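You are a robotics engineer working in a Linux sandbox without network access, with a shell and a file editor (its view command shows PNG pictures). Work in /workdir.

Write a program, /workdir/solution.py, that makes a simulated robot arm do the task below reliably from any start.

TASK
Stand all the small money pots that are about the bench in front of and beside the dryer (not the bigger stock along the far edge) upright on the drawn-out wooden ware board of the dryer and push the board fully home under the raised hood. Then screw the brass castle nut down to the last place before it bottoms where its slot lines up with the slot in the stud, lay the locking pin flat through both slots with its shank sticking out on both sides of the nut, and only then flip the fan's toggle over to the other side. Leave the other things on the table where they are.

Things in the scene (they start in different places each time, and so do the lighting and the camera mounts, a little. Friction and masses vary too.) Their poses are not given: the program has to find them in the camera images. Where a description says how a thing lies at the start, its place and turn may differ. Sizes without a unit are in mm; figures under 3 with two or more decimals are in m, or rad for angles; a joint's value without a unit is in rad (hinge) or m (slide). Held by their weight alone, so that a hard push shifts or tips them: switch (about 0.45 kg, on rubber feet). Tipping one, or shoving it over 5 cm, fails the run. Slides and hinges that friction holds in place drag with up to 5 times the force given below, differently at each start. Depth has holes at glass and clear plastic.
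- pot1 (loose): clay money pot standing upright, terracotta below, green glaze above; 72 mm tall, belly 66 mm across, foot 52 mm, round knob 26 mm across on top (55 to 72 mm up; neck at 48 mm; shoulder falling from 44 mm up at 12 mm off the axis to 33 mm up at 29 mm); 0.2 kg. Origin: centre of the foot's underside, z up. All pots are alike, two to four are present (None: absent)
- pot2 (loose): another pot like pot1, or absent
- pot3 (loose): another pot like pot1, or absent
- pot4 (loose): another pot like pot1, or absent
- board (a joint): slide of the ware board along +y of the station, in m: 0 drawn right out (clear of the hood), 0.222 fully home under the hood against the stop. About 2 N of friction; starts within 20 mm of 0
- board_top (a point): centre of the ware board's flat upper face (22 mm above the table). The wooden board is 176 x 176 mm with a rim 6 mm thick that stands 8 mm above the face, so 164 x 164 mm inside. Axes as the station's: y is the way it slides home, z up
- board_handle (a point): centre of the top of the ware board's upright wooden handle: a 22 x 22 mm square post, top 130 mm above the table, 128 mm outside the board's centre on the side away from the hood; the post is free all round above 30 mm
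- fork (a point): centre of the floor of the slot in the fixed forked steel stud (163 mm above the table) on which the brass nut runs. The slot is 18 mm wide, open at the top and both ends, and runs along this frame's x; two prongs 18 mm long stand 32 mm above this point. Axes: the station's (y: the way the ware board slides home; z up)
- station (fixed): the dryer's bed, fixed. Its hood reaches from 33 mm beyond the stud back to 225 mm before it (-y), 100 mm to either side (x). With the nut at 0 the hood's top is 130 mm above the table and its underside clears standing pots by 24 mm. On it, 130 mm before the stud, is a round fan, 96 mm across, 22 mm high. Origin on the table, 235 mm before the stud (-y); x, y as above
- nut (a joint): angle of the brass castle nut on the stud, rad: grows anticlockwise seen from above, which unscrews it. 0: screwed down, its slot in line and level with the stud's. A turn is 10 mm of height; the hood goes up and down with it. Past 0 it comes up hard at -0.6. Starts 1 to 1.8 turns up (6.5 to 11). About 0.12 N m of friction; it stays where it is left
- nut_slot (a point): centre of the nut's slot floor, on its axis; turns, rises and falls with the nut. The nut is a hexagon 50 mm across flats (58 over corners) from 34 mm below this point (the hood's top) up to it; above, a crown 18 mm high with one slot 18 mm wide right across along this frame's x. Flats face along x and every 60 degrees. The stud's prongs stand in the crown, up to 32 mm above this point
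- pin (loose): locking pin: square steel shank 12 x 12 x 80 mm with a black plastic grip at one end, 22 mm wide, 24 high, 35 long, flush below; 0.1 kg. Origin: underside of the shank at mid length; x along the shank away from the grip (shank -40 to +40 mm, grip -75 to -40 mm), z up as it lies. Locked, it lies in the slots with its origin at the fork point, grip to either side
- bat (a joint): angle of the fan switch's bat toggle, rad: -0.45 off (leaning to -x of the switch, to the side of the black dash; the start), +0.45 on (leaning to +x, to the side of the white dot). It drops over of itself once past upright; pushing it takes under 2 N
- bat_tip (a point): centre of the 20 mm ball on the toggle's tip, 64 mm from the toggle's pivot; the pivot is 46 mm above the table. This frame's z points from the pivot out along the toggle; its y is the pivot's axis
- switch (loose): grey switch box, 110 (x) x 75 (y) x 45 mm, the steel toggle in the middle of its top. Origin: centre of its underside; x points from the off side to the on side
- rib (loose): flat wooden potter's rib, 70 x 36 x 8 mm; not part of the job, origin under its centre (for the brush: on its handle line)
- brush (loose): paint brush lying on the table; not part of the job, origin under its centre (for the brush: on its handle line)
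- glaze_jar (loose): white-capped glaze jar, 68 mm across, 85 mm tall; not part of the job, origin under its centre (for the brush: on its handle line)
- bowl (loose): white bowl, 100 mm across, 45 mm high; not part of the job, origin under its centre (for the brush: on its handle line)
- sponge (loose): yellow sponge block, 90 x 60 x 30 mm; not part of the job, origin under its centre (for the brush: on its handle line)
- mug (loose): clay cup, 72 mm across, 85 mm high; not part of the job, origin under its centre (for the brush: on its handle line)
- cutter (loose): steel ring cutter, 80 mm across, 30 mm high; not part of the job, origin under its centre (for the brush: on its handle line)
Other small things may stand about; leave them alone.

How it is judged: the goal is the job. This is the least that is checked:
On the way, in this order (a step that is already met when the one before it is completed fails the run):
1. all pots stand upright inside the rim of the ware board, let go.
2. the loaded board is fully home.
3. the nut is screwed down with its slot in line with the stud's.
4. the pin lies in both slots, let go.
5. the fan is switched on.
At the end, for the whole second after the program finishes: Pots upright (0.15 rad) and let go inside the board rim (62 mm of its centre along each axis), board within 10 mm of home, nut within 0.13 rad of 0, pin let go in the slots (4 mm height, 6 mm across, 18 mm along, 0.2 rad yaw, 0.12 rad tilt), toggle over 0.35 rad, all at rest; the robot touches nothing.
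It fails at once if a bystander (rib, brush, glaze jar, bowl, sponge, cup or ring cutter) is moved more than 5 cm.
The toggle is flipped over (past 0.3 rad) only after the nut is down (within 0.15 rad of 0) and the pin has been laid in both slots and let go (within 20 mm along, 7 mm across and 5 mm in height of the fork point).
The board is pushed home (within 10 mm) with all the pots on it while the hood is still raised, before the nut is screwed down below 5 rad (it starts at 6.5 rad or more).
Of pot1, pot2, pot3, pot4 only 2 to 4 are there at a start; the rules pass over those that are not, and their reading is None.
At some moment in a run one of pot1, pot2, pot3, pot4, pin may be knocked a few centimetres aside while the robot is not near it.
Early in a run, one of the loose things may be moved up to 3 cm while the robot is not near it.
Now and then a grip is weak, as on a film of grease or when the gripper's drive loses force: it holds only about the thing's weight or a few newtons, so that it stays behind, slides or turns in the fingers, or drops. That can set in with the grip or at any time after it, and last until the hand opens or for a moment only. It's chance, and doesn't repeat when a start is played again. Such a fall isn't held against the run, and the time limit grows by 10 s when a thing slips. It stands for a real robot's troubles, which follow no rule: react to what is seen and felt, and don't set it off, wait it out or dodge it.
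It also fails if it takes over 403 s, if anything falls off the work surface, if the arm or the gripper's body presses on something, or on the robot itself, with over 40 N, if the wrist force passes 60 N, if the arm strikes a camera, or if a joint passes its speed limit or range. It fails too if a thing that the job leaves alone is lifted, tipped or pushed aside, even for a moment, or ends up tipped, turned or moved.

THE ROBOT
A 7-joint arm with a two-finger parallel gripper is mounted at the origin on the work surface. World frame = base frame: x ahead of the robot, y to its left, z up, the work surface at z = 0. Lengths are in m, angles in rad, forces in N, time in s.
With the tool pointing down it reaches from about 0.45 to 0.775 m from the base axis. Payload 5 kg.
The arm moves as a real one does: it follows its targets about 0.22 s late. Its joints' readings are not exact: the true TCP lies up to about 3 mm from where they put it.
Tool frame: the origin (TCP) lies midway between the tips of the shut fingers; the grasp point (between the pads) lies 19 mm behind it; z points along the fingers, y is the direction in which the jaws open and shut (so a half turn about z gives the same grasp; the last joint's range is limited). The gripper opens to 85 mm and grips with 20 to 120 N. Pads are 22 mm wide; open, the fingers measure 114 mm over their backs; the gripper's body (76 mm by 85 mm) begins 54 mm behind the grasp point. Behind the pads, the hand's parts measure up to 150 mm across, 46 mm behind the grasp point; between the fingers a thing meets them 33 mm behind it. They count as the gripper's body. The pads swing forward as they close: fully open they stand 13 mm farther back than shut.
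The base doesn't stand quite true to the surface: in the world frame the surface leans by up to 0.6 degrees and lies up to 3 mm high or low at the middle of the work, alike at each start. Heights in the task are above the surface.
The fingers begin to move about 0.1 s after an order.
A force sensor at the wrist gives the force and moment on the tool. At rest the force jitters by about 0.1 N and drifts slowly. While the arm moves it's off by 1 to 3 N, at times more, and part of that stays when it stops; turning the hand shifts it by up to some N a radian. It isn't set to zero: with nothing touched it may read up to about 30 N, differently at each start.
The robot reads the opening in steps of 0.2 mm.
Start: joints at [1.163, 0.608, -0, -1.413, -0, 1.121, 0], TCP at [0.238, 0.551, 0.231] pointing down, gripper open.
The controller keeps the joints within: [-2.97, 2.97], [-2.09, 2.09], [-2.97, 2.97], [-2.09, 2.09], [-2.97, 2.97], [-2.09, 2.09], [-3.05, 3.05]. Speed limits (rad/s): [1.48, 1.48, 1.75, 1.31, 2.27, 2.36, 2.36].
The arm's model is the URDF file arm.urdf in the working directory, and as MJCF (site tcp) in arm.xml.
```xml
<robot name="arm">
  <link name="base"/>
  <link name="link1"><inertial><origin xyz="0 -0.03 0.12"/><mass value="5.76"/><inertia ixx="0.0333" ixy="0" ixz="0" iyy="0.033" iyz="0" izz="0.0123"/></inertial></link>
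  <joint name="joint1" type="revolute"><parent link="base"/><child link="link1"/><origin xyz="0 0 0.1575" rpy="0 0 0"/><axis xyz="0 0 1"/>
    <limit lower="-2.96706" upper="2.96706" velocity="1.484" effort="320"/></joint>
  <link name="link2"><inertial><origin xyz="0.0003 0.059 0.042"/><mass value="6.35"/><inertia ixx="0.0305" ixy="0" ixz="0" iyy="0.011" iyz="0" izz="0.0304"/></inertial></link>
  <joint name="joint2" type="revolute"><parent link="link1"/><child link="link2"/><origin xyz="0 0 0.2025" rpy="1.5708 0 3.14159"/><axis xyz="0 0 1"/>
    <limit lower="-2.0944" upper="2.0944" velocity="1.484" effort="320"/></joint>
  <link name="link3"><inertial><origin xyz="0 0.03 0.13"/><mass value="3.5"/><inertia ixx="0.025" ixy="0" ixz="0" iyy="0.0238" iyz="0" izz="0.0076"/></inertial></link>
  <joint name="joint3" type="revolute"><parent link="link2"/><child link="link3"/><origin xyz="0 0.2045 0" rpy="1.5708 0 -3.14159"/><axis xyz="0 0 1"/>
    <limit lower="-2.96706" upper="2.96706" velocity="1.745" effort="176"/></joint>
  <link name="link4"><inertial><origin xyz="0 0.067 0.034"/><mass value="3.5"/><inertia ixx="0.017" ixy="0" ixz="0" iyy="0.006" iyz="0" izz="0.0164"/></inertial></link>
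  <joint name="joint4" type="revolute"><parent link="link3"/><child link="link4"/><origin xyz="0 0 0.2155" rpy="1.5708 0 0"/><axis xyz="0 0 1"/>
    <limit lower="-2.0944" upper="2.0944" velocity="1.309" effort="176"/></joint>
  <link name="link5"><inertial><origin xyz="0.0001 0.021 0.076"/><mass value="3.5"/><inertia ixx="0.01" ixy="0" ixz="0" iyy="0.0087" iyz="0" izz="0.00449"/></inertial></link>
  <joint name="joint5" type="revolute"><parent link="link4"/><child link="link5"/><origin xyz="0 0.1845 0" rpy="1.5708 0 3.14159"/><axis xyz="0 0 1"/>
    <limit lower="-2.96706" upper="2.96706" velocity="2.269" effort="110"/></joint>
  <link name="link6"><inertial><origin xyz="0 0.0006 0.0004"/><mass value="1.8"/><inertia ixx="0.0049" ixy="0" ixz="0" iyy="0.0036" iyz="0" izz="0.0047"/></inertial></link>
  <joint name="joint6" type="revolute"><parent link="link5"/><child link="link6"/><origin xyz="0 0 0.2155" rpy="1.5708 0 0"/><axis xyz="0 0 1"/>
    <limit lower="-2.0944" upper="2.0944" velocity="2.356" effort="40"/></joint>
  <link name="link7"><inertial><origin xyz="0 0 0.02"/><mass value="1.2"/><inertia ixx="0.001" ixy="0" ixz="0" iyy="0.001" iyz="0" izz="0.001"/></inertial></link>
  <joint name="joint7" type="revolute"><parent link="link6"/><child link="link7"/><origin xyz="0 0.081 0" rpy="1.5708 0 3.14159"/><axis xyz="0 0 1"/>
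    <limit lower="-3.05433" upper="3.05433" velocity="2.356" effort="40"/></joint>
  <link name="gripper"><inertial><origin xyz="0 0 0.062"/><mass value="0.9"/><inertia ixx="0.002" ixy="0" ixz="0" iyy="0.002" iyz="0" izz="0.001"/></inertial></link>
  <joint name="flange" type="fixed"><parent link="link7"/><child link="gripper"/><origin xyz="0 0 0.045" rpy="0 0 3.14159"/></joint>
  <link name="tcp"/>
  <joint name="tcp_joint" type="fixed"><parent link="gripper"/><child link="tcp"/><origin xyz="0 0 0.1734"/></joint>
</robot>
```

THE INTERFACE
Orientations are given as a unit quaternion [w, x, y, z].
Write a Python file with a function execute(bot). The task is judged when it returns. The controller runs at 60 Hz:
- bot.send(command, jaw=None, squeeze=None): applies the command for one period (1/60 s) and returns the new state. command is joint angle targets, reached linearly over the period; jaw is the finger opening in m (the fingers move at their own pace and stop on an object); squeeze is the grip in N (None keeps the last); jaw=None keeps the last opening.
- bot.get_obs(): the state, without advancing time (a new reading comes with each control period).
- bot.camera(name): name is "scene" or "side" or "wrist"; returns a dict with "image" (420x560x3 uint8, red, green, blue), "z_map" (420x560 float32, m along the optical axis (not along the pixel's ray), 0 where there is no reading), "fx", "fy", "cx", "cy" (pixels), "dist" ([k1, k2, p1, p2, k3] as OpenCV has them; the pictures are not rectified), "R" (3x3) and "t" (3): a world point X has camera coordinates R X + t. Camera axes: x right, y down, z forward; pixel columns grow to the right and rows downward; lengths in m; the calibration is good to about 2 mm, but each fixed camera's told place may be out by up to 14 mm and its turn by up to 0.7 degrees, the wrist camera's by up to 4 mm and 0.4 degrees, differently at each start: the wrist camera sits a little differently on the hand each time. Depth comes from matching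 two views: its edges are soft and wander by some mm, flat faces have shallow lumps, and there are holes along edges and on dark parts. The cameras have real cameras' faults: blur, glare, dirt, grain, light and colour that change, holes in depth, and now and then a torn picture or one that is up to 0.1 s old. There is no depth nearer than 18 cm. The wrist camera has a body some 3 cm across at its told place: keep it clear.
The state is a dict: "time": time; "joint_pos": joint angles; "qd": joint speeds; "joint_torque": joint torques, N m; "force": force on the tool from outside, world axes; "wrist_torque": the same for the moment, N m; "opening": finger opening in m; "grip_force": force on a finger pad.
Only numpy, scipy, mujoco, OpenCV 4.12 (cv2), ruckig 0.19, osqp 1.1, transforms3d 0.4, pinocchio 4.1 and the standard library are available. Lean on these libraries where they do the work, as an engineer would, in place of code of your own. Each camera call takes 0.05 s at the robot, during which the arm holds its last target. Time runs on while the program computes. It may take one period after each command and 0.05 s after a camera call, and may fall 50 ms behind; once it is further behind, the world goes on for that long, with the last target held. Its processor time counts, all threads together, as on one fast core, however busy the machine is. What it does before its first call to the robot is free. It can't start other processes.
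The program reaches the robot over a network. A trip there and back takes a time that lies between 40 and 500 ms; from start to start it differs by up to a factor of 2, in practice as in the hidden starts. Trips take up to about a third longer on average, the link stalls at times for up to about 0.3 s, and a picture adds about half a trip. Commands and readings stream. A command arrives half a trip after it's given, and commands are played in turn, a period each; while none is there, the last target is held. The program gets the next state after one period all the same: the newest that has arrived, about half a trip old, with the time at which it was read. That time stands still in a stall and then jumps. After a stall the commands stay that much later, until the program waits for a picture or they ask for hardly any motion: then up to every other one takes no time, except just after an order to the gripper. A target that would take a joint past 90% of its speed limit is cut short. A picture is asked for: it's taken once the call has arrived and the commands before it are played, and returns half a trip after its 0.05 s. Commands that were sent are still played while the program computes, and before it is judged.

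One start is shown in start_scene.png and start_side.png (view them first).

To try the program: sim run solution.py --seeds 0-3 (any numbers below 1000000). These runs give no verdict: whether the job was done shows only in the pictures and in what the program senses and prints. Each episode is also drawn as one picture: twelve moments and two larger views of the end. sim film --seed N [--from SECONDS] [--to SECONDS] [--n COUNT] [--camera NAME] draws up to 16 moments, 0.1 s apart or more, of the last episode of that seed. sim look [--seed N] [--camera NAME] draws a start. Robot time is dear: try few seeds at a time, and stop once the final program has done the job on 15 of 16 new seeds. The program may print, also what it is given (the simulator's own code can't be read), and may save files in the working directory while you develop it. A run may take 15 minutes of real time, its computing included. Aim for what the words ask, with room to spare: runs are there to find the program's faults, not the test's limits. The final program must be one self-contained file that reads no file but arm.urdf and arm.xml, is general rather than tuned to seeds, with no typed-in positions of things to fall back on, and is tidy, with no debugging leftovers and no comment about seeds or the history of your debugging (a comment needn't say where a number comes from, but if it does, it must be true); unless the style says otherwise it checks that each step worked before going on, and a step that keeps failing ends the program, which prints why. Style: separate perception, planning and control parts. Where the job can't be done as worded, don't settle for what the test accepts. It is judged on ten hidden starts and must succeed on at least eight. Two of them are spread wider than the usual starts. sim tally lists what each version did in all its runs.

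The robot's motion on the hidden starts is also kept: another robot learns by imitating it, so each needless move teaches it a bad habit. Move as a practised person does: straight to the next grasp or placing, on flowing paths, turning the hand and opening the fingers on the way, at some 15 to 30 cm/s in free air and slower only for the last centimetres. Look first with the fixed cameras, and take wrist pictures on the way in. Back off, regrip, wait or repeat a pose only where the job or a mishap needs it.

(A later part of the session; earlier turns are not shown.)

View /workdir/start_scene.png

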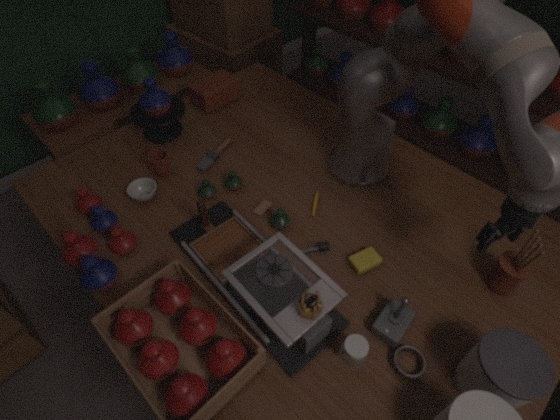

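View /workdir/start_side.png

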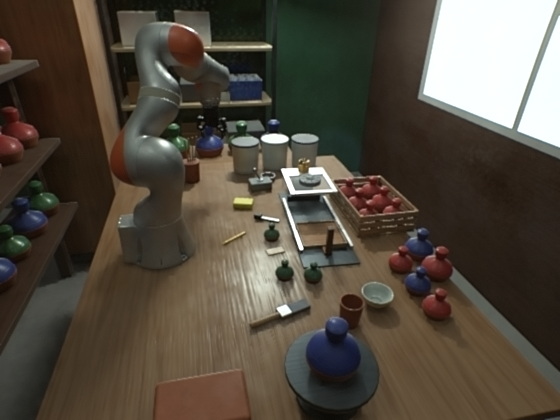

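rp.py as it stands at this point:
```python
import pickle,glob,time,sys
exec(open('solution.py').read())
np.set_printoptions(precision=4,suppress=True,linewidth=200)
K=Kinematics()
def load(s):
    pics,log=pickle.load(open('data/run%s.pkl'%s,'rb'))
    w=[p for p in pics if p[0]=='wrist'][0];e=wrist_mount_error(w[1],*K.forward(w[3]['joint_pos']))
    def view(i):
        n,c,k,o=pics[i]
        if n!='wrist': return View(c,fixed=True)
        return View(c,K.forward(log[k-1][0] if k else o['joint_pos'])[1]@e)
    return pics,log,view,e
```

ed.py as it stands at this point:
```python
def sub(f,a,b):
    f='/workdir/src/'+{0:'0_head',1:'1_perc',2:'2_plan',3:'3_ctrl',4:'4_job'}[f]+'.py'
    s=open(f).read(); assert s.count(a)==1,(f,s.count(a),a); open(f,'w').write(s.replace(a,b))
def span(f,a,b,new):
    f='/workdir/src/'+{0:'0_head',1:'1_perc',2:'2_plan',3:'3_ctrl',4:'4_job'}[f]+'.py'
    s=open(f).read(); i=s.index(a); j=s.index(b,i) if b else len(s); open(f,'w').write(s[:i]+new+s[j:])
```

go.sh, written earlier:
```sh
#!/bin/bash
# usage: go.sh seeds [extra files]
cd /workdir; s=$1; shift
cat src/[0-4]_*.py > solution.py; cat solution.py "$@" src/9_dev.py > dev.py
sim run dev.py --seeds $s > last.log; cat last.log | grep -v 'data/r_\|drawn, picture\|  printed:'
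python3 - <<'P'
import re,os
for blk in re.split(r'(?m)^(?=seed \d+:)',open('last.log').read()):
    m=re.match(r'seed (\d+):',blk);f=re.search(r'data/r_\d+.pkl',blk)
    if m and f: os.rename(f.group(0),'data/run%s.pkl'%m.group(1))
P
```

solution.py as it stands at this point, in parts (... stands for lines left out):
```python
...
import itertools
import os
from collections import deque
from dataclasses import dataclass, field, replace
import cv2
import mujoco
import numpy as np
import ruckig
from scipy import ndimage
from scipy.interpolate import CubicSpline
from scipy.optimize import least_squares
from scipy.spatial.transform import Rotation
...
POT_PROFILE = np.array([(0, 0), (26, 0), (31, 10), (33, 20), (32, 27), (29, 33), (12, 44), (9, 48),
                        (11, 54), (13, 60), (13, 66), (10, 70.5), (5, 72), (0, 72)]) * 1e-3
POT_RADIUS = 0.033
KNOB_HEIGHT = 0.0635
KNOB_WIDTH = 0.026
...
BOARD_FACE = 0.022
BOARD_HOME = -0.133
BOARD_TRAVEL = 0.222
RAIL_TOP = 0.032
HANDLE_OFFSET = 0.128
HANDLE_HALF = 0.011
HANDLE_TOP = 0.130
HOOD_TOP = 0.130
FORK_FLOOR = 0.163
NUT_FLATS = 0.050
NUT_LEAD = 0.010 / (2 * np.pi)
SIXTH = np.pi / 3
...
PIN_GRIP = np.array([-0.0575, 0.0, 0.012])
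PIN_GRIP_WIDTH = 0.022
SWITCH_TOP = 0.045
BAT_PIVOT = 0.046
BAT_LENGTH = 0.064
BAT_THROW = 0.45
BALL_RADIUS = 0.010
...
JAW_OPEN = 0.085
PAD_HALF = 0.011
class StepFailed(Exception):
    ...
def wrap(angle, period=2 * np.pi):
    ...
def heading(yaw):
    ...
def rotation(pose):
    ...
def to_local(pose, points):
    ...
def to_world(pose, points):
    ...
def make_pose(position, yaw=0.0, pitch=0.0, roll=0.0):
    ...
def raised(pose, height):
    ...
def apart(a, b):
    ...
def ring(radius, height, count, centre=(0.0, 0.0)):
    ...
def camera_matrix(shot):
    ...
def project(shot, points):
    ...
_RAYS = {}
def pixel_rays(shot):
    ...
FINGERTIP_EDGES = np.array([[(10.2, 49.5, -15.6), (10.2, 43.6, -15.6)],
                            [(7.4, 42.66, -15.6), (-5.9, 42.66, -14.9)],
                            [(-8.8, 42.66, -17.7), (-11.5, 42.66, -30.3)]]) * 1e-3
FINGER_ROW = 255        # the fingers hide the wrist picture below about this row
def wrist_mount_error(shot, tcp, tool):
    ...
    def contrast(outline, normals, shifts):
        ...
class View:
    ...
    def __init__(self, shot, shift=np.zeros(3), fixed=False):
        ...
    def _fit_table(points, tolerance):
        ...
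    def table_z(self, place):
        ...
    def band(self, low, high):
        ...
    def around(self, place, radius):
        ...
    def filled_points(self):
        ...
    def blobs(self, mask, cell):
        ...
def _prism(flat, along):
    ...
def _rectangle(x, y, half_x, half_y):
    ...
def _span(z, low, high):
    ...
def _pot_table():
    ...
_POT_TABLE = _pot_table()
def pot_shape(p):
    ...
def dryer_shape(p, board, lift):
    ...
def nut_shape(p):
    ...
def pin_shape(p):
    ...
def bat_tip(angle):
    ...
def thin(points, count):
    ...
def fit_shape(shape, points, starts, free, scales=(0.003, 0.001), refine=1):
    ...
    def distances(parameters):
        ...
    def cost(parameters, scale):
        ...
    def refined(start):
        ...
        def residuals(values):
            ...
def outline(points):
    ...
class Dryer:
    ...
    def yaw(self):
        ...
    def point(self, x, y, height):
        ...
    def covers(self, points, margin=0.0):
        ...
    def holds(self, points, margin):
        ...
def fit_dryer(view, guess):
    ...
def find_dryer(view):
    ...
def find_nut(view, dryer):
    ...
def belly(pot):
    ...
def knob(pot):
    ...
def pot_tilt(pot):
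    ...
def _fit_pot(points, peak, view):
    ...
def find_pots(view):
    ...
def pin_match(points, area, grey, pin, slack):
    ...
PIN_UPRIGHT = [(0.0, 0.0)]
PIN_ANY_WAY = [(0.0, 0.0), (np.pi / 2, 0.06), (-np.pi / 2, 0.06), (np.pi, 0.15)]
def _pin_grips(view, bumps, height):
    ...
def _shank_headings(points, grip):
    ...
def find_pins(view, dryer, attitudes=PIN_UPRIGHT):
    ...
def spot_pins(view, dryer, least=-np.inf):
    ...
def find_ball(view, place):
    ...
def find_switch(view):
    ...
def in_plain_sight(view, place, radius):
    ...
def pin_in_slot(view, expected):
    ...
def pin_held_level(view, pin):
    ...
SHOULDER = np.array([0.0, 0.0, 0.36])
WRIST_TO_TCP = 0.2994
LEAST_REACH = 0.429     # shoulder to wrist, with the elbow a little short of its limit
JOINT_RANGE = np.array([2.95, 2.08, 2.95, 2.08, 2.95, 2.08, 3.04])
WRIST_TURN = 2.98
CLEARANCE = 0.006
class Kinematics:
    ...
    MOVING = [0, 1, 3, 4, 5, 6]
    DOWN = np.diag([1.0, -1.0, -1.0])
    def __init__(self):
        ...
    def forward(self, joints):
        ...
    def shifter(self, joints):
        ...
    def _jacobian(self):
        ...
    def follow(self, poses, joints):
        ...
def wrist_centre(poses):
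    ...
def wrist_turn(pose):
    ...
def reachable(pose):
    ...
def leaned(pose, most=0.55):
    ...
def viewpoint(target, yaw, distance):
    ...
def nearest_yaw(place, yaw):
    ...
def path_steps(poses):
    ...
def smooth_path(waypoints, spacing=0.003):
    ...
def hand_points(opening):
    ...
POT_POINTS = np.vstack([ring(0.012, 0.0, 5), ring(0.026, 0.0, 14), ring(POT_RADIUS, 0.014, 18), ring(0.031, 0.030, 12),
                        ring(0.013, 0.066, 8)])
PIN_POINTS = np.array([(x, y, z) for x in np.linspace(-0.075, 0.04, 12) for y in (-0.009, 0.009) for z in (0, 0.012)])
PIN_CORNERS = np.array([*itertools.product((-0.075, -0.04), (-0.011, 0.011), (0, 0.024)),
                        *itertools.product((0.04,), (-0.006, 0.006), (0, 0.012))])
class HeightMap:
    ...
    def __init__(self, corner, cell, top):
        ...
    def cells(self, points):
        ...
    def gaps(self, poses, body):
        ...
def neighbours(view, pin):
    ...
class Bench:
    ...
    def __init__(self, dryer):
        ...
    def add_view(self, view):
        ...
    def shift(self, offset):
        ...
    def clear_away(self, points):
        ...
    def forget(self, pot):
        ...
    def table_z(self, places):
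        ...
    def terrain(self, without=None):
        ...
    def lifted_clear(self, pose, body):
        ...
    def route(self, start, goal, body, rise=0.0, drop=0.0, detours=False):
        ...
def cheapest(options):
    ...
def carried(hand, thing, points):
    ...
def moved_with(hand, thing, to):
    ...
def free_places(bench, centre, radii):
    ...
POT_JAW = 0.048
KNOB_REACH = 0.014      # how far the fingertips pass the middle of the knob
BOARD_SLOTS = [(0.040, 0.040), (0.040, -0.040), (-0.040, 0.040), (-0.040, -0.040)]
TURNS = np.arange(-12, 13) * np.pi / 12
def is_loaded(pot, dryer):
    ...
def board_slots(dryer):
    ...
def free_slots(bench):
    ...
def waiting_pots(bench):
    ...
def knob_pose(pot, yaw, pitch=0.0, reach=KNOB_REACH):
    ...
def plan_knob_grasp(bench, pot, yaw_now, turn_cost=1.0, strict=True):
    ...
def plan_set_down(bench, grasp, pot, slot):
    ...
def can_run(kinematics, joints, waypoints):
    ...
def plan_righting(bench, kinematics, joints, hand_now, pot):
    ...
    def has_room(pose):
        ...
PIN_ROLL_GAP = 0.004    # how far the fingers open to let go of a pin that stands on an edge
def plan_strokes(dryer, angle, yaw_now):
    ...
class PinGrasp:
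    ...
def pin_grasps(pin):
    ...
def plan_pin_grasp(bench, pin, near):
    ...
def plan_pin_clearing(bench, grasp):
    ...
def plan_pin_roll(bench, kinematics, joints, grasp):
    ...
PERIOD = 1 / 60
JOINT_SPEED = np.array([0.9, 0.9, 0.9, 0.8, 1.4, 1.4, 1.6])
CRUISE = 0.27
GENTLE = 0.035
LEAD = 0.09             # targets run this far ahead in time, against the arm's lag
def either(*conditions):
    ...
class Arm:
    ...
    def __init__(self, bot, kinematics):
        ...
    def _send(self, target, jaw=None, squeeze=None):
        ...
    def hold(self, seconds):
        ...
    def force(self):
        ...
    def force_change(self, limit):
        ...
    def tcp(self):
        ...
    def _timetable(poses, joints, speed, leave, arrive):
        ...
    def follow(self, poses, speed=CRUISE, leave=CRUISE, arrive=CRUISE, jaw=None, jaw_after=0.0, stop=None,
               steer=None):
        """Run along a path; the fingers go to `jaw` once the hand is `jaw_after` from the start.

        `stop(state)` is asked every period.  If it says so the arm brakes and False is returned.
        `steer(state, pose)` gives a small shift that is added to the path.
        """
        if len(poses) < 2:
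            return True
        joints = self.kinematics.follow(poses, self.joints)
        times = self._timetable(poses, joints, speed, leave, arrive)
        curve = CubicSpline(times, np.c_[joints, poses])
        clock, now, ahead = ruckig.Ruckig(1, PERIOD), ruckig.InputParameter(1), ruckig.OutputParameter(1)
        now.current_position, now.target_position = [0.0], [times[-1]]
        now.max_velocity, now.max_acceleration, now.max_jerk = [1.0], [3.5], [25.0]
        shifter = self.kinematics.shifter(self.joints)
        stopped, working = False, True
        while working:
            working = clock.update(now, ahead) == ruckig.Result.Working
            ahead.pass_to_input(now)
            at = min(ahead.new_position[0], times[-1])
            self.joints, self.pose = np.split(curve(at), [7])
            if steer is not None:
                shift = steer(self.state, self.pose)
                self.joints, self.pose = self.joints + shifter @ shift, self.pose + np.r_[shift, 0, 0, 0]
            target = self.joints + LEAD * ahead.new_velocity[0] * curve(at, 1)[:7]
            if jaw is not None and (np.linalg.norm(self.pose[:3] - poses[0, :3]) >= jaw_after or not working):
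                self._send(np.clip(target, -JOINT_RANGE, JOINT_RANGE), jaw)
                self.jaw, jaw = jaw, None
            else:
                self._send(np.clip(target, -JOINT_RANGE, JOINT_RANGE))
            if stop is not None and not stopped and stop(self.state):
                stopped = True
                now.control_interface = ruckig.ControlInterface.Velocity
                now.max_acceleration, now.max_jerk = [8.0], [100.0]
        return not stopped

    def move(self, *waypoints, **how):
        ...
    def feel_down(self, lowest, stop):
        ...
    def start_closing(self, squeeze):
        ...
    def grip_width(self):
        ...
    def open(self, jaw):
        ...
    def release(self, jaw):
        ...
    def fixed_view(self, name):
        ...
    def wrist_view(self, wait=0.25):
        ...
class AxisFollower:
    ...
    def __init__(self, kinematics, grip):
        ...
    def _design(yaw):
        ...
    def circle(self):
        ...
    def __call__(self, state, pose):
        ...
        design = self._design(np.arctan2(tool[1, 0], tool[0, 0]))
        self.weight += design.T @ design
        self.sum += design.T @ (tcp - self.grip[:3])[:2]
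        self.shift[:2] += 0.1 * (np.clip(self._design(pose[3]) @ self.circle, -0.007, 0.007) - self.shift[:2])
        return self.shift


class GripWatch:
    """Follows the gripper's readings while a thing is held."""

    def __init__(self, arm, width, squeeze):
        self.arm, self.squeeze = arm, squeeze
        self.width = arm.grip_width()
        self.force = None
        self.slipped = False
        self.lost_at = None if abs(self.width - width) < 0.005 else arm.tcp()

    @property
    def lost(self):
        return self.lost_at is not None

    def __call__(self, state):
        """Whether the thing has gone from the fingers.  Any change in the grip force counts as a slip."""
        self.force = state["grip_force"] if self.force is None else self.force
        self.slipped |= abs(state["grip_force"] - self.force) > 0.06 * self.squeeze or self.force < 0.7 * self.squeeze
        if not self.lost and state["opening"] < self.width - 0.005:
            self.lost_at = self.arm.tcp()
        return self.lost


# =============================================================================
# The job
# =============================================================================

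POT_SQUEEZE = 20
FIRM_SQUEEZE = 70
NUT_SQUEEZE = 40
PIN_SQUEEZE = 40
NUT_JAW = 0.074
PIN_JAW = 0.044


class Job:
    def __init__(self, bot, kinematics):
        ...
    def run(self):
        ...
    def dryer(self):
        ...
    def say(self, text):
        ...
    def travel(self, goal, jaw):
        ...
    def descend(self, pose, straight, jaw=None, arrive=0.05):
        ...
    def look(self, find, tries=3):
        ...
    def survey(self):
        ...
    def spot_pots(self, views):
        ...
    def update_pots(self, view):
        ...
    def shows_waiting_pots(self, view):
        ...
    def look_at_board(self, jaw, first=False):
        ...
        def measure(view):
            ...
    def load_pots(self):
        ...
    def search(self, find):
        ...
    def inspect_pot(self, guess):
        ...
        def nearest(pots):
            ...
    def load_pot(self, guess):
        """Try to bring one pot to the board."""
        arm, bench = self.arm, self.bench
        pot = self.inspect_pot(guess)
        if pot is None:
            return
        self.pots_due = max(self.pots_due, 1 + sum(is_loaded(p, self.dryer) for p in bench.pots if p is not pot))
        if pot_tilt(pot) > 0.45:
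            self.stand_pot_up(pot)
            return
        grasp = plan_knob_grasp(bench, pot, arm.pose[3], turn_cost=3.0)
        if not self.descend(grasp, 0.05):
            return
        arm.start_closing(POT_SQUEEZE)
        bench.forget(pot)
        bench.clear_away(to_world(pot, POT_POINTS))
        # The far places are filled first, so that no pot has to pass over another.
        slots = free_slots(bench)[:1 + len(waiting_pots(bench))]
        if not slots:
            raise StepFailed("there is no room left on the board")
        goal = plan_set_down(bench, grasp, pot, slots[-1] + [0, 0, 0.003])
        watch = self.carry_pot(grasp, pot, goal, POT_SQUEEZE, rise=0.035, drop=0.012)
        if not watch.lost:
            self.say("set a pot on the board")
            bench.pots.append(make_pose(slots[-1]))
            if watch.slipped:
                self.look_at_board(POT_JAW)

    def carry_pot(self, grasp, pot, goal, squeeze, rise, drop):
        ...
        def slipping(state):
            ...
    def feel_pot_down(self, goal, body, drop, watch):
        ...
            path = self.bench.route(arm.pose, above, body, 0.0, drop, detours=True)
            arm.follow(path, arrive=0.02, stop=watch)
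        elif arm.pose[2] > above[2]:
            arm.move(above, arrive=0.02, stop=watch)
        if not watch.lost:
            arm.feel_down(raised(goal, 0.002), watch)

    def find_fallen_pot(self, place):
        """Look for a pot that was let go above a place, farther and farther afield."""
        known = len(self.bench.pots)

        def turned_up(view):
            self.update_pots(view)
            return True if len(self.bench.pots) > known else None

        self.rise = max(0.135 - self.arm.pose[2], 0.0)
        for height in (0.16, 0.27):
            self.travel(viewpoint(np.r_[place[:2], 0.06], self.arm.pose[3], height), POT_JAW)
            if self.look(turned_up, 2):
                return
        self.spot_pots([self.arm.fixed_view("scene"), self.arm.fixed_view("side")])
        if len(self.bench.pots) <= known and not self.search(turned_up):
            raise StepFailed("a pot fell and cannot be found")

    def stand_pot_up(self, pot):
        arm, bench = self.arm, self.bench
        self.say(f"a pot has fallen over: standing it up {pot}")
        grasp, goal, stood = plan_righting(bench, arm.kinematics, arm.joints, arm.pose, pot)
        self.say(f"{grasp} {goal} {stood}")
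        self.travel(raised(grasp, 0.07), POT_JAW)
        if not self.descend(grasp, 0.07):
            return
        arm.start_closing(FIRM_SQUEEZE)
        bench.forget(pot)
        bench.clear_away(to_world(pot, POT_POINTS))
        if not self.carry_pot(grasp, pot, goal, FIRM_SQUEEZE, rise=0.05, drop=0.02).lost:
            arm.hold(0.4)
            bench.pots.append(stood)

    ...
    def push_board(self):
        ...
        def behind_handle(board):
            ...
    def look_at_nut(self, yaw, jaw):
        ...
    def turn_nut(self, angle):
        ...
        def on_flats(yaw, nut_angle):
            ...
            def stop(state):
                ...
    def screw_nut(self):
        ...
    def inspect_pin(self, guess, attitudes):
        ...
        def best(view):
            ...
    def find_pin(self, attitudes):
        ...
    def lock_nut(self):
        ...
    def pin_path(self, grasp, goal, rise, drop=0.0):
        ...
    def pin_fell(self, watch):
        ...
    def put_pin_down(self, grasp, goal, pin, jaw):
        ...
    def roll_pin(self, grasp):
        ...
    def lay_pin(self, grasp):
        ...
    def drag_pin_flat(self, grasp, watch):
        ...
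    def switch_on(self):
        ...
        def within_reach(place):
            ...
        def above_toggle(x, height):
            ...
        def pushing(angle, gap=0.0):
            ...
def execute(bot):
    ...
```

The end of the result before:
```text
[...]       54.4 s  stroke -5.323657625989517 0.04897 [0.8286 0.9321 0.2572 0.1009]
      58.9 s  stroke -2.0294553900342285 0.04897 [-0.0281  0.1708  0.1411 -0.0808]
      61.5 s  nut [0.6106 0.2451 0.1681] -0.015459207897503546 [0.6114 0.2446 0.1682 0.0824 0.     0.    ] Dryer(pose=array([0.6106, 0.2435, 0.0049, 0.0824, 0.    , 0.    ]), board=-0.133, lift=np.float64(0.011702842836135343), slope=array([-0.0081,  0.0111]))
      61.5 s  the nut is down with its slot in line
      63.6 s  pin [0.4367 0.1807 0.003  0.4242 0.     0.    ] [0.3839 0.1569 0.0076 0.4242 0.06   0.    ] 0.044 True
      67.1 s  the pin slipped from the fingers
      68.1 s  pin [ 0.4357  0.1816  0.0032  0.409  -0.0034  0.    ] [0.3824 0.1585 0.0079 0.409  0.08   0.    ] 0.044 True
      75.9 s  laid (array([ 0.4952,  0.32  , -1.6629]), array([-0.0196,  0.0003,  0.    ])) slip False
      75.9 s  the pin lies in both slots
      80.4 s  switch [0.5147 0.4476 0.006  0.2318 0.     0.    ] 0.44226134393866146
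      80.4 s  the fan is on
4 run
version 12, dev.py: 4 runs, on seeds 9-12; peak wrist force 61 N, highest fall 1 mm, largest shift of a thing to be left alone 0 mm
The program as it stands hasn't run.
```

```bash
cd /workdir && python3 plot.py 9 7 12; sim film --seed 9 --from 9 --to 11.8 --n 16 --camera wrist; python3 - <<'E'
from rp import *
pics,log,view,e=load(9)
F0=log[0][2]['force']
for q,j,o in log[-190::3]:
    print('%.2f'%o['time'],K.forward(q)[0],K.forward(o['joint_pos'])[0],(o['force']-F0).round(1),'%.4f %.1f'%(o['opening'],o['grip_force']),j)
E
```

View /workdir/o.png

```text
picture: /workdir/pics/part_4_9.png
8.53 [ 0.4245 -0.0985  0.0512] [ 0.4245 -0.0985  0.0515] [-0.7 -0.6  0.2] 0.0480 0.0 None
8.57 [ 0.4245 -0.0985  0.0512] [ 0.4245 -0.0985  0.0514] [-0.5 -0.3 -0.2] 0.0422 0.0 None
8.62 [ 0.4245 -0.0985  0.0512] [ 0.4245 -0.0985  0.0513] [-0.3 -0.5  0. ] 0.0347 0.0 None
8.68 [ 0.4245 -0.0985  0.0512] [ 0.4245 -0.0985  0.0513] [-0.4 -0.3 -0.2] 0.0272 0.0 None
8.72 [ 0.4245 -0.0985  0.0512] [ 0.4245 -0.0985  0.0513] [-2.3  0.2  8.9] 0.0249 19.7 None
8.76 [ 0.4245 -0.0985  0.0512] [ 0.4245 -0.0985  0.0513] [-2.1  0.1  7.7] 0.0249 19.6 None
8.82 [ 0.4245 -0.0985  0.0512] [ 0.4245 -0.0985  0.0513] [-2.1  0.2  8.2] 0.0249 19.6 None
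8.88 [ 0.4245 -0.0985  0.0517] [ 0.4245 -0.0985  0.0513] [-2.1  0.1  8.6] 0.0249 19.7 None
8.93 [ 0.4245 -0.0985  0.0531] [ 0.4245 -0.0985  0.0513] [-0.6 -0.6  2.3] 0.0249 20.4 None
8.97 [ 0.4245 -0.0985  0.0556] [ 0.4245 -0.0985  0.0513] [-0.7 -0.5  2.5] 0.0249 20.4 None
9.02 [ 0.4245 -0.0985  0.059 ] [ 0.4245 -0.0985  0.0512] [-0.7 -0.4  2.4] 0.0249 20.4 None
9.07 [ 0.4245 -0.0985  0.0635] [ 0.4245 -0.0985  0.0512] [-0.6 -0.4  2.1] 0.0249 20.4 None
9.12 [ 0.4244 -0.0985  0.0696] [ 0.4245 -0.0985  0.0513] [-0.1 -0.5 -0.9] 0.0249 20.2 None
9.18 [ 0.4255 -0.0979  0.0769] [ 0.4244 -0.0985  0.0515] [-0.3 -0.1 -2. ] 0.0249 20.1 None
9.22 [ 0.4305 -0.0955  0.083 ] [ 0.4244 -0.0985  0.052 ] [-0.3 -0.3 -2.1] 0.0249 20.1 None
9.28 [ 0.4373 -0.0922  0.087 ] [ 0.4244 -0.0985  0.0532] [-0.4 -0.4 -2.6] 0.0249 20.1 None
9.32 [ 0.4463 -0.0878  0.0902] [ 0.4244 -0.0984  0.0546] [-0.5 -0.2 -3.3] 0.0249 20.0 None
9.38 [ 0.4593 -0.0814  0.0933] [ 0.4244 -0.0984  0.0576] [-0.4  0.2 -3.4] 0.0249 19.7 None
9.43 [ 0.4747 -0.0738  0.0947] [ 0.4244 -0.0984  0.0612] [-1.5 -1.3 -3.1] 0.0247 19.7 None
9.47 [ 0.4872 -0.0679  0.0945] [ 0.4251 -0.0981  0.0657] [-1.4 -1.6 -2.4] 0.0247 19.7 None
9.53 [ 0.4994 -0.0621  0.0943] [ 0.427  -0.0973  0.0705] [-2.  -1.4 -2.4] 0.0246 19.7 None
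9.57 [ 0.5116 -0.0564  0.0938] [ 0.4303 -0.0958  0.0751] [-2.7 -1.6 -2. ] 0.0244 19.7 None
9.62 [ 0.5238 -0.0506  0.093 ] [ 0.4354 -0.0934  0.0794] [-3.6 -0.9 -1.6] 0.0242 19.7 None
9.68 [ 0.536  -0.0448  0.0925] [ 0.4429 -0.0901  0.0833] [-2.3 -1.1 -2.4] 0.0236 19.9 None
9.72 [ 0.5481 -0.0391  0.0922] [ 0.4522 -0.0858  0.0865] [-1.9 -1.2 -0.9] 0.0234 19.7 None
9.78 [ 0.5603 -0.0333  0.092 ] [ 0.4626 -0.081   0.0888] [-0.6 -1.4 -0.6] 0.0234 19.7 None
9.81 [ 0.5725 -0.0275  0.0917] [ 0.4699 -0.0776  0.09  ] [-0.5 -1.7 -1.3] 0.0234 19.7 None
9.88 [ 0.5846 -0.0218  0.0914] [ 0.4851 -0.0705  0.0915] [-0.4 -2.  -0.6] 0.0234 19.7 None
9.93 [ 0.5961 -0.0163  0.0911] [ 0.4968 -0.065   0.092 ] [-3.1 -1.2  1.5] 0.0234 19.7 None
9.97 [ 0.6073 -0.0111  0.0909] [ 0.5066 -0.0604  0.0922] [-2.7 -0.8 -0.1] 0.0234 19.6 None
10.03 [ 0.6181 -0.006   0.0906] [ 0.5206 -0.0538  0.0923] [-2.  -1.3 -0.8] 0.0229 19.6 None
10.07 [ 0.6266 -0.0021  0.0904] [ 0.5306 -0.0491  0.0923] [-2.9 -1.3  0.7] 0.0226 19.6 None
10.11 [0.633  0.0008 0.0903] [ 0.5408 -0.0443  0.0922] [-2.3 -1.6  0.1] 0.0224 18.9 None
10.17 [0.6383 0.0033 0.0902] [ 0.5549 -0.0375  0.092 ] [-2.  -0.3  0.6] 0.0222 19.0 None
10.22 [0.6428 0.0053 0.0901] [ 0.5689 -0.0309  0.0917] [-0.9  0.4 -0.3] 0.0222 19.0 None
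10.28 [0.6465 0.007  0.0897] [ 0.5807 -0.0253  0.0915] [-0.5 -1.4 -0.1] 0.0222 19.0 None
10.32 [0.6495 0.0084 0.0889] [ 0.5901 -0.0207  0.0913] [ 0.3  0.  -0.9] 0.0222 19.5 None
10.36 [0.6516 0.0094 0.0881] [ 0.5992 -0.0165  0.0912] [ 1.5 -0.7 -1.1] 0.0222 20.1 None
10.42 [0.6518 0.0095 0.0876] [ 0.6102 -0.011   0.0909] [ 1.1 -0.6 -1.4] 0.0222 20.0 None
10.47 [0.6509 0.009  0.0878] [ 0.6198 -0.0063  0.0906] [-0.1 -0.1 -1.1] 0.0222 19.9 None
10.52 [0.6501 0.0086 0.0881] [ 0.6257 -0.0034  0.0904] [ 0.1 -0.6 -0.5] 0.0222 19.9 None
10.57 [0.65   0.0086 0.0881] [0.6328 0.     0.0901] [-0.4  0.5 -0.7] 0.0222 19.8 None
10.62 [0.65   0.0086 0.0881] [0.6378 0.0025 0.0898] [ 0.2 -0.5 -1. ] 0.0222 19.8 None
10.67 [0.65   0.0086 0.0881] [0.6413 0.0042 0.0894] [ 0.2 -0.8 -1.1] 0.0222 19.7 None
10.72 [0.65   0.0086 0.0881] [0.6444 0.0058 0.0889] [ 0.1 -0.6 -0.6] 0.0222 19.6 None
10.77 [0.6501 0.0086 0.0881] [0.6464 0.0068 0.0886] [-0.5 -0.9  0.4] 0.0222 19.5 None
10.82 [0.6502 0.0087 0.0884] [0.6479 0.0075 0.0883] [-0.4 -0.4 -0. ] 0.0222 19.5 None
10.87 [0.6506 0.0089 0.0893] [0.6485 0.0078 0.0883] [-0.2 -1.   0.5] 0.0222 19.5 None
10.92 [0.6513 0.0092 0.0907] [0.649  0.0081 0.0882] [-0.6 -0.8  0.1] 0.0222 19.5 None
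10.97 [0.652  0.0095 0.0925] [0.6494 0.0083 0.0882] [-0.9 -0.8  0.3] 0.0222 19.5 None
11.02 [0.6528 0.0099 0.0944] [0.6496 0.0084 0.0881] [-0.8 -0.5  0. ] 0.0222 19.4 None
11.07 [0.6539 0.0104 0.0964] [0.6497 0.0084 0.0881] [-1.3 -0.6 -0.1] 0.0222 19.4 None
11.12 [0.6554 0.0112 0.0983] [0.6499 0.0085 0.0882] [-1.1 -0.5  0. ] 0.0222 19.5 None
11.17 [0.6569 0.0118 0.0988] [0.6501 0.0086 0.0885] [-1.2 -0.5 -0.2] 0.0222 19.5 None
11.22 [0.6571 0.012  0.0968] [0.6504 0.0088 0.0893] [-0.9 -0.6 -0.9] 0.0222 19.6 None
11.28 [0.6567 0.0118 0.0934] [0.6509 0.009  0.0902] [-0.8 -0.3 -0.6] 0.0222 19.7 None
11.32 [0.6563 0.0116 0.0905] [0.6515 0.0093 0.0914] [-0.8 -0.9 -1. ] 0.0222 19.9 None
11.38 [0.656  0.0114 0.0891] [0.6522 0.0096 0.0928] [-0.6 -1.2 -1.4] 0.0222 19.9 None
11.43 [0.6561 0.0115 0.0888] [0.6532 0.0101 0.0943] [-0.6 -1.  -1.5] 0.0222 19.1 None
11.47 [0.6562 0.0115 0.0892] [0.6542 0.0106 0.0954] [-0.7 -0.4 -0.9] 0.0221 18.4 None
11.53 [0.6563 0.0116 0.0896] [0.655  0.0109 0.0956] [-0.2 -0.4  0. ] 0.0217 15.7 None
11.57 [0.6563 0.0116 0.0898] [0.6555 0.0112 0.0953] [-1.6 -0.9  9.5] 0.0211 19.0 None
11.62 [0.6563 0.0116 0.0898] [0.6562 0.0113 0.0945] [-3.3 -1.5 29.4] 0.0211 26.7 None
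11.68 [0.6563 0.0116 0.0898] [0.6568 0.0114 0.094 ] [-4.4 -0.9 46.8] 0.0211 32.9 None
```

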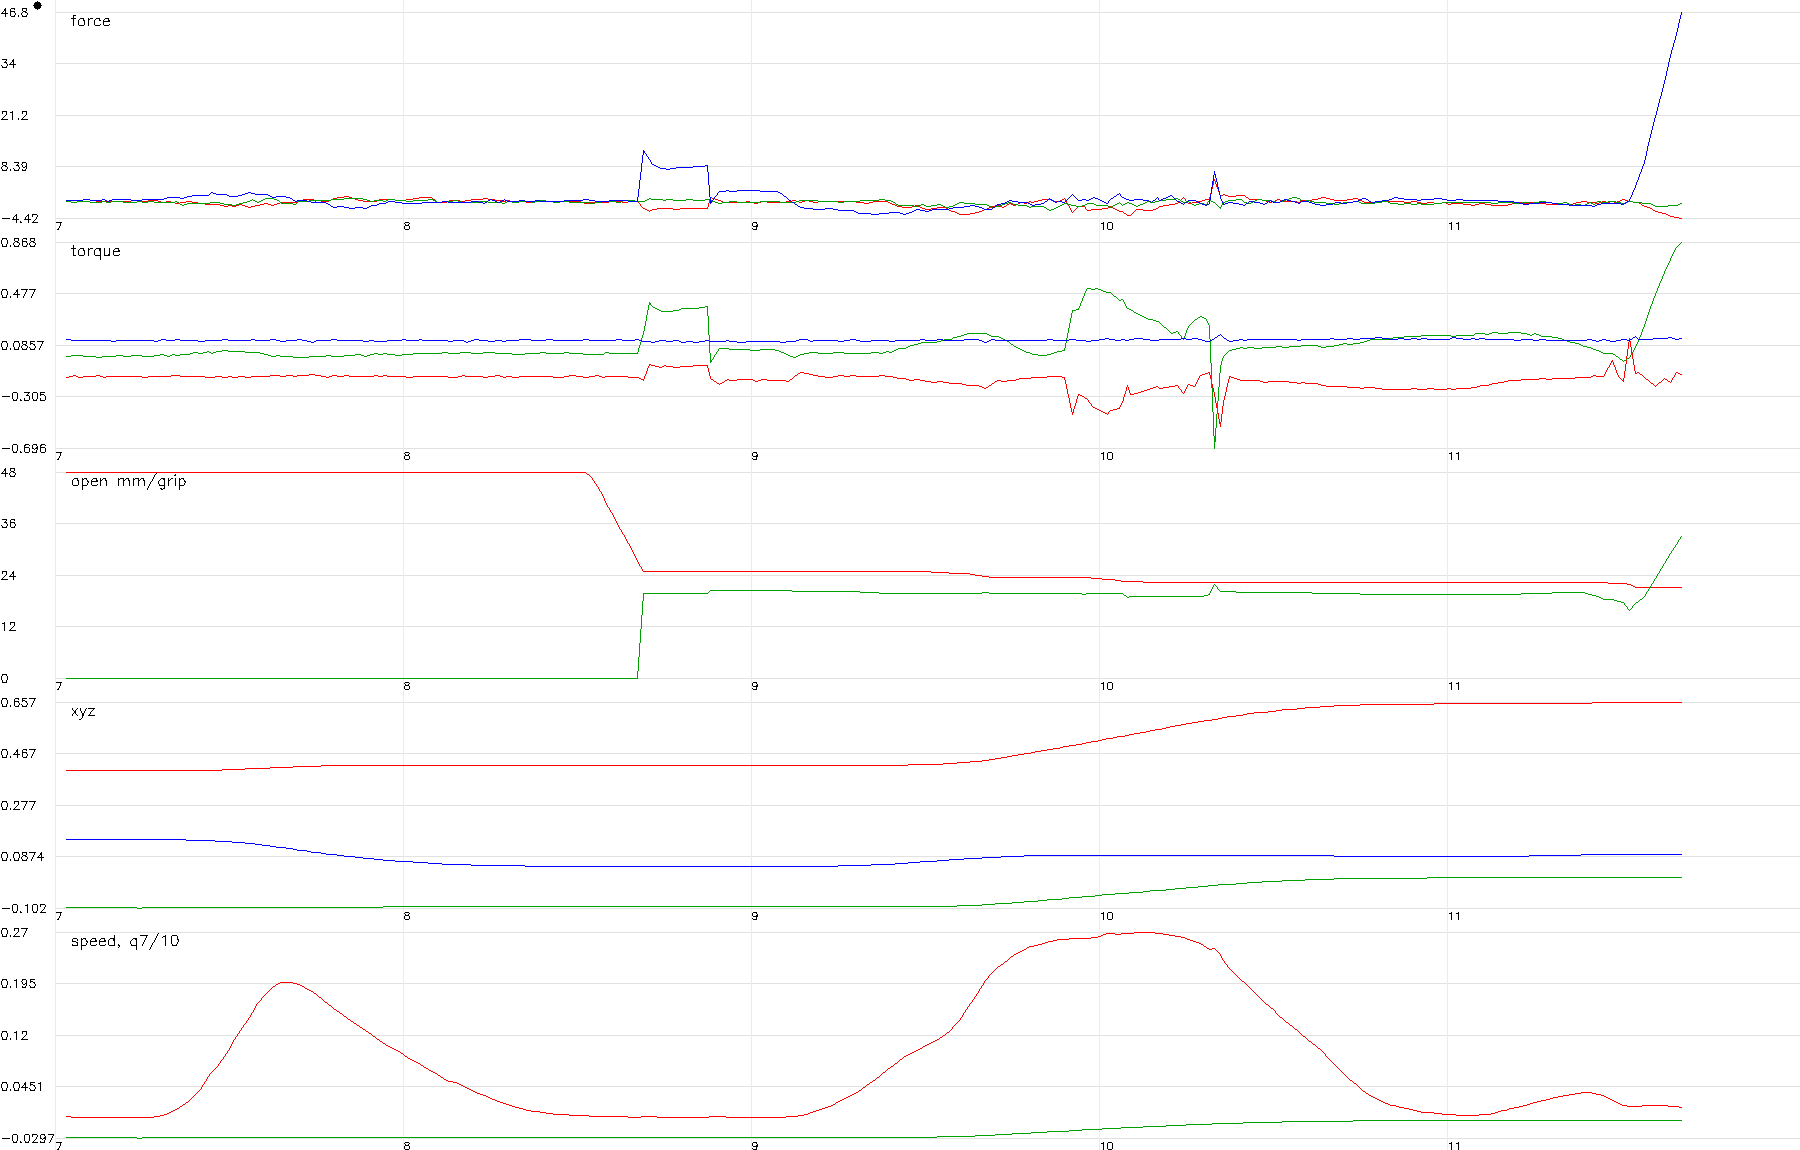

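```bash
cd /workdir && cat > inj_soft.py <<'E'


def _run(self):
    arm=self.arm
    self.survey(); self.look_at_board(POT_JAW, first=True)
    pot=self.inspect_pot(min(waiting_pots(self.bench), key=lambda p: apart(p,arm.pose)))
    grasp = plan_knob_grasp(self.bench, pot, arm.pose[3], turn_cost=3.0)
    self.descend(grasp,0.05); arm.start_closing(20); w=arm.grip_width()
    arm.move(raised(grasp,0.004)); arm.hold(0.5); f0=arm.force()
    for d in (-5,-3,-2,-1.5,-1,-0.7,-0.5,-0.3,-0.1,0.1,0.3,0.6,1.0):
        arm._send(arm.joints,w+d/1000); arm.hold(0.55)
        print(d,arm.state['opening'],arm.state['grip_force'],arm.force()-f0)
Job.run=_run
E
./go.sh 9 inj_soft.py
```

```text
seed 9: ran (18.38 s, 0.62 s of it while the program computed)
  peaks (forces smoothed over 0.04 s; joint_speed as a share of its limit): {'wrist_N': 7.73, 'joint_speed': 0.56}
       0.0 s  found the dryer and 3 pots
    -5 0.0249 19.72873929189518 [ 0.0569  0.0746 -0.0447]
    -3 0.0249 19.734559222706594 [ 0.0613 -0.0622 -0.0787]
    -2 0.0249 19.735098378150724 [ 0.0308  0.0041 -0.0223]
    -1.5 0.0249 19.73696245229803 [ 0.0659 -0.0474 -0.0324]
    -1 0.0249 19.74063965084497 [ 0.1561 -0.1541 -0.0914]
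    -0.7 0.0249 19.74037252482958 [ 0.0621 -0.1993 -0.004 ]
    -0.5 0.0249 19.742974208202213 [ 0.136  -0.1143  0.0393]
    -0.3 0.0249 19.744533750345 [ 0.1726 -0.1408  0.0177]
    -0.1 0.0249 18.390026235720143 [ 0.0111 -0.1853 -0.0708]
    0.1 0.025065999999999998 14.091679790290073 [ 0.0231 -0.188  -0.3249]
    0.3 0.025232 10.023652049640077 [-0.0021 -0.2162 -0.3919]
    0.6 0.025564 4.71633230758016 [ 0.0051 -0.2455 -0.3738]
    1.0 0.025896 0.29622924883369706 [-0.1225 -0.6123  1.0163]
1 run
version 13, dev.py: 1 runs, on seeds 9; peak wrist force 8 N, highest fall 0 mm, largest shift of a thing to be left alone 0 mm
The program as it stands hasn't run.
```

```bash
cd /workdir && python3 - <<'E'
from ed import *
sub(3,'''        """Run along a path; the fingers go to `jaw` once the hand is `jaw_after` from the start.
''','''        """Run along a path; the fingers go to `jaw` after `jaw_after` of it (if negative: so far before its end).
''')
sub(3,'''        shifter = self.kinematics.shifter(self.joints)
''','''        along = np.r_[0, np.cumsum(np.linalg.norm(np.diff(poses[:, :3], axis=0), axis=1))]
        jaw_time = np.interp(jaw_after + along[-1] * (jaw_after < 0), along, times)
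        shifter = self.kinematics.shifter(self.joints)
''')
sub(3,'''            if jaw is not None and (np.linalg.norm(self.pose[:3] - poses[0, :3]) >= jaw_after or not working):''',
'''            if jaw is not None and not stopped and (at >= jaw_time or not working):''')
span(3,'class GripWatch',None,'''class GripWatch:
    """Follows the gripper's readings while a thing is held."""

    def __init__(self, arm, width, squeeze):
        self.arm, self.squeeze = arm, squeeze
        self.width = arm.grip_width()
        # The pads are springy: at this opening they hold on with only a few newtons.
        self.light_hold = self.width + (width - self.width) * (1 - 9 / squeeze)
        self.force = None
        self.slipped = False
        self.lost_at = None if abs(self.width - width) < 0.005 else arm.tcp()

    @property
    def lost(self):
        return self.lost_at is not None

    def __call__(self, state):
        """Whether the thing has gone from the fingers.  Any change in a full grip counts as a slip."""
        self.force = state["grip_force"] if self.force is None else self.force
        if self.arm.jaw == 0:
            weak = self.force < 0.7 * self.squeeze or abs(state["grip_force"] - self.force) > 0.06 * self.squeeze
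            self.slipped |= weak or self.narrowed(state)
        if not self.lost and state["opening"] < self.width - 0.005:
            self.lost_at = self.arm.tcp()
        return self.lost

    def narrowed(self, state):
        return state["opening"] < self.width - 0.0006


''')
span(4,'        goal = plan_set_down(bench, grasp, pot, slots','    def find_fallen_pot','''        goal = plan_set_down(bench, grasp, pot, slots[-1] + [0, 0, 0.001])
        watch = self.carry_pot(grasp, pot, goal, POT_SQUEEZE, rise=0.035, drop=0.012, ease=0.024)
        if not watch.lost:
            self.say("set a pot on the board")
            bench.pots.append(make_pose(slots[-1]))
            if watch.slipped and waiting_pots(bench):
                self.look_at_board(POT_JAW)

    def carry_pot(self, grasp, pot, goal, squeeze, rise, drop, ease):
        """Carry the pot on which the fingers are closing to `goal` and let go; returns how the grip fared.

        It is carried low, so that a fall is short.  The hold is eased `ease` before the end: a pot
        that has slid down unnoticed then rides back up between the pads as it lands.
        """
        arm, bench = self.arm, self.bench
        hand, load = hand_points(KNOB_WIDTH), carried(grasp, pot, POT_POINTS)
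        path = bench.route(grasp, goal, np.vstack([hand, load]), rise, drop, detours=True)
        watch = GripWatch(arm, KNOB_WIDTH, squeeze)

        def carry(path, stop):
            return arm.follow(path, leave=0.08, arrive=0.025, jaw=watch.light_hold, jaw_after=-ease, stop=stop)

        def slipping(state):
            # The first lift is always finished, or the fingers would shut on top of a pot that stayed behind.
            return (watch(state) or watch.slipped) and np.linalg.norm((arm.pose - grasp)[:3]) > 0.03

        if not watch.lost and not carry(path, slipping):
            arm.hold(0.2)
            if not watch(arm.state):
                self.say("the pot has slid in the fingers")
                # Fingers that have narrowed are on the very top of the knob.
                goal = raised(goal, KNOB_REACH * watch.narrowed(arm.state))
                if apart(arm.pose, goal) < 0.01:
                    carry(smooth_path([arm.pose, goal]), watch)
                else:
                    body = np.vstack([hand, load - [0, 0, KNOB_REACH + 0.004]])
                    carry(bench.route(arm.pose, goal, body, 0.0, 0.02, detours=True), watch)
        if watch.lost:
            self.say("the pot slipped from the fingers")
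            arm.open(POT_JAW)
            self.find_fallen_pot(watch.lost_at)
        else:
            arm.release(POT_JAW)
        return watch

''')
sub(4,'FIRM_SQUEEZE, rise=0.05, drop=0.02)','FIRM_SQUEEZE, rise=0.05, drop=0.02, ease=0.004)')
E
cat > inj_slide.py <<'E'


# test: grip each pot higher than planned-for, as if it had slid unnoticed
_cp=Job.carry_pot; _sl=[0.006,0.012,0.0,0.009]
def _carry(self,grasp,pot,goal,squeeze,rise,drop,ease):
    s=_sl.pop(0) if _sl else 0
    print('   press',s)
    return _cp(self,grasp,pot,goal,squeeze,rise,drop,ease) if not s else _cp2(self,grasp,pot,goal,squeeze,rise,drop,ease,s)
def _cp2(self,grasp,pot,goal,squeeze,rise,drop,ease,s):
    arm=self.arm; arm.grip_width(); arm.release(POT_JAW); arm.hold(0.3); arm.move(raised(grasp,s)); arm.hold(0.3); arm.start_closing(squeeze)
    return _cp(self,raised(grasp,s),raised(pot,s),goal,squeeze,rise,drop,ease)
Job.carry_pot=_carry
def _run(self): self.survey(); self.load_pots()
Job.run=_run
E
./go.sh 10 inj_slide.py; python3 plot.py 10
```

View /workdir/o.png

```text
seed 10: ran (49.77 s, 2.02 s of it while the program computed)
  peaks (forces smoothed over 0.04 s; joint_speed as a share of its limit): {'wrist_N': 16.99, 'joint_speed': 0.61}
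       0.0 s  found the dryer and 4 pots
       press 0.006
      14.0 s  set a pot on the board
       press 0.012
      21.8 s  the pot slipped from the fingers
       press 0.0
      28.5 s  set a pot on the board
       press 0.009
      37.6 s  set a pot on the board
       press 0
      43.3 s  the pot has slid in the fingers
      46.4 s  set a pot on the board
      47.9 s  4 pots stand on the board
1 run
version 14, dev.py: 1 runs, on seeds 10; peak wrist force 17 N, highest fall 0 mm, largest shift of a thing to be left alone 0 mm
The program as it stands hasn't run.
```

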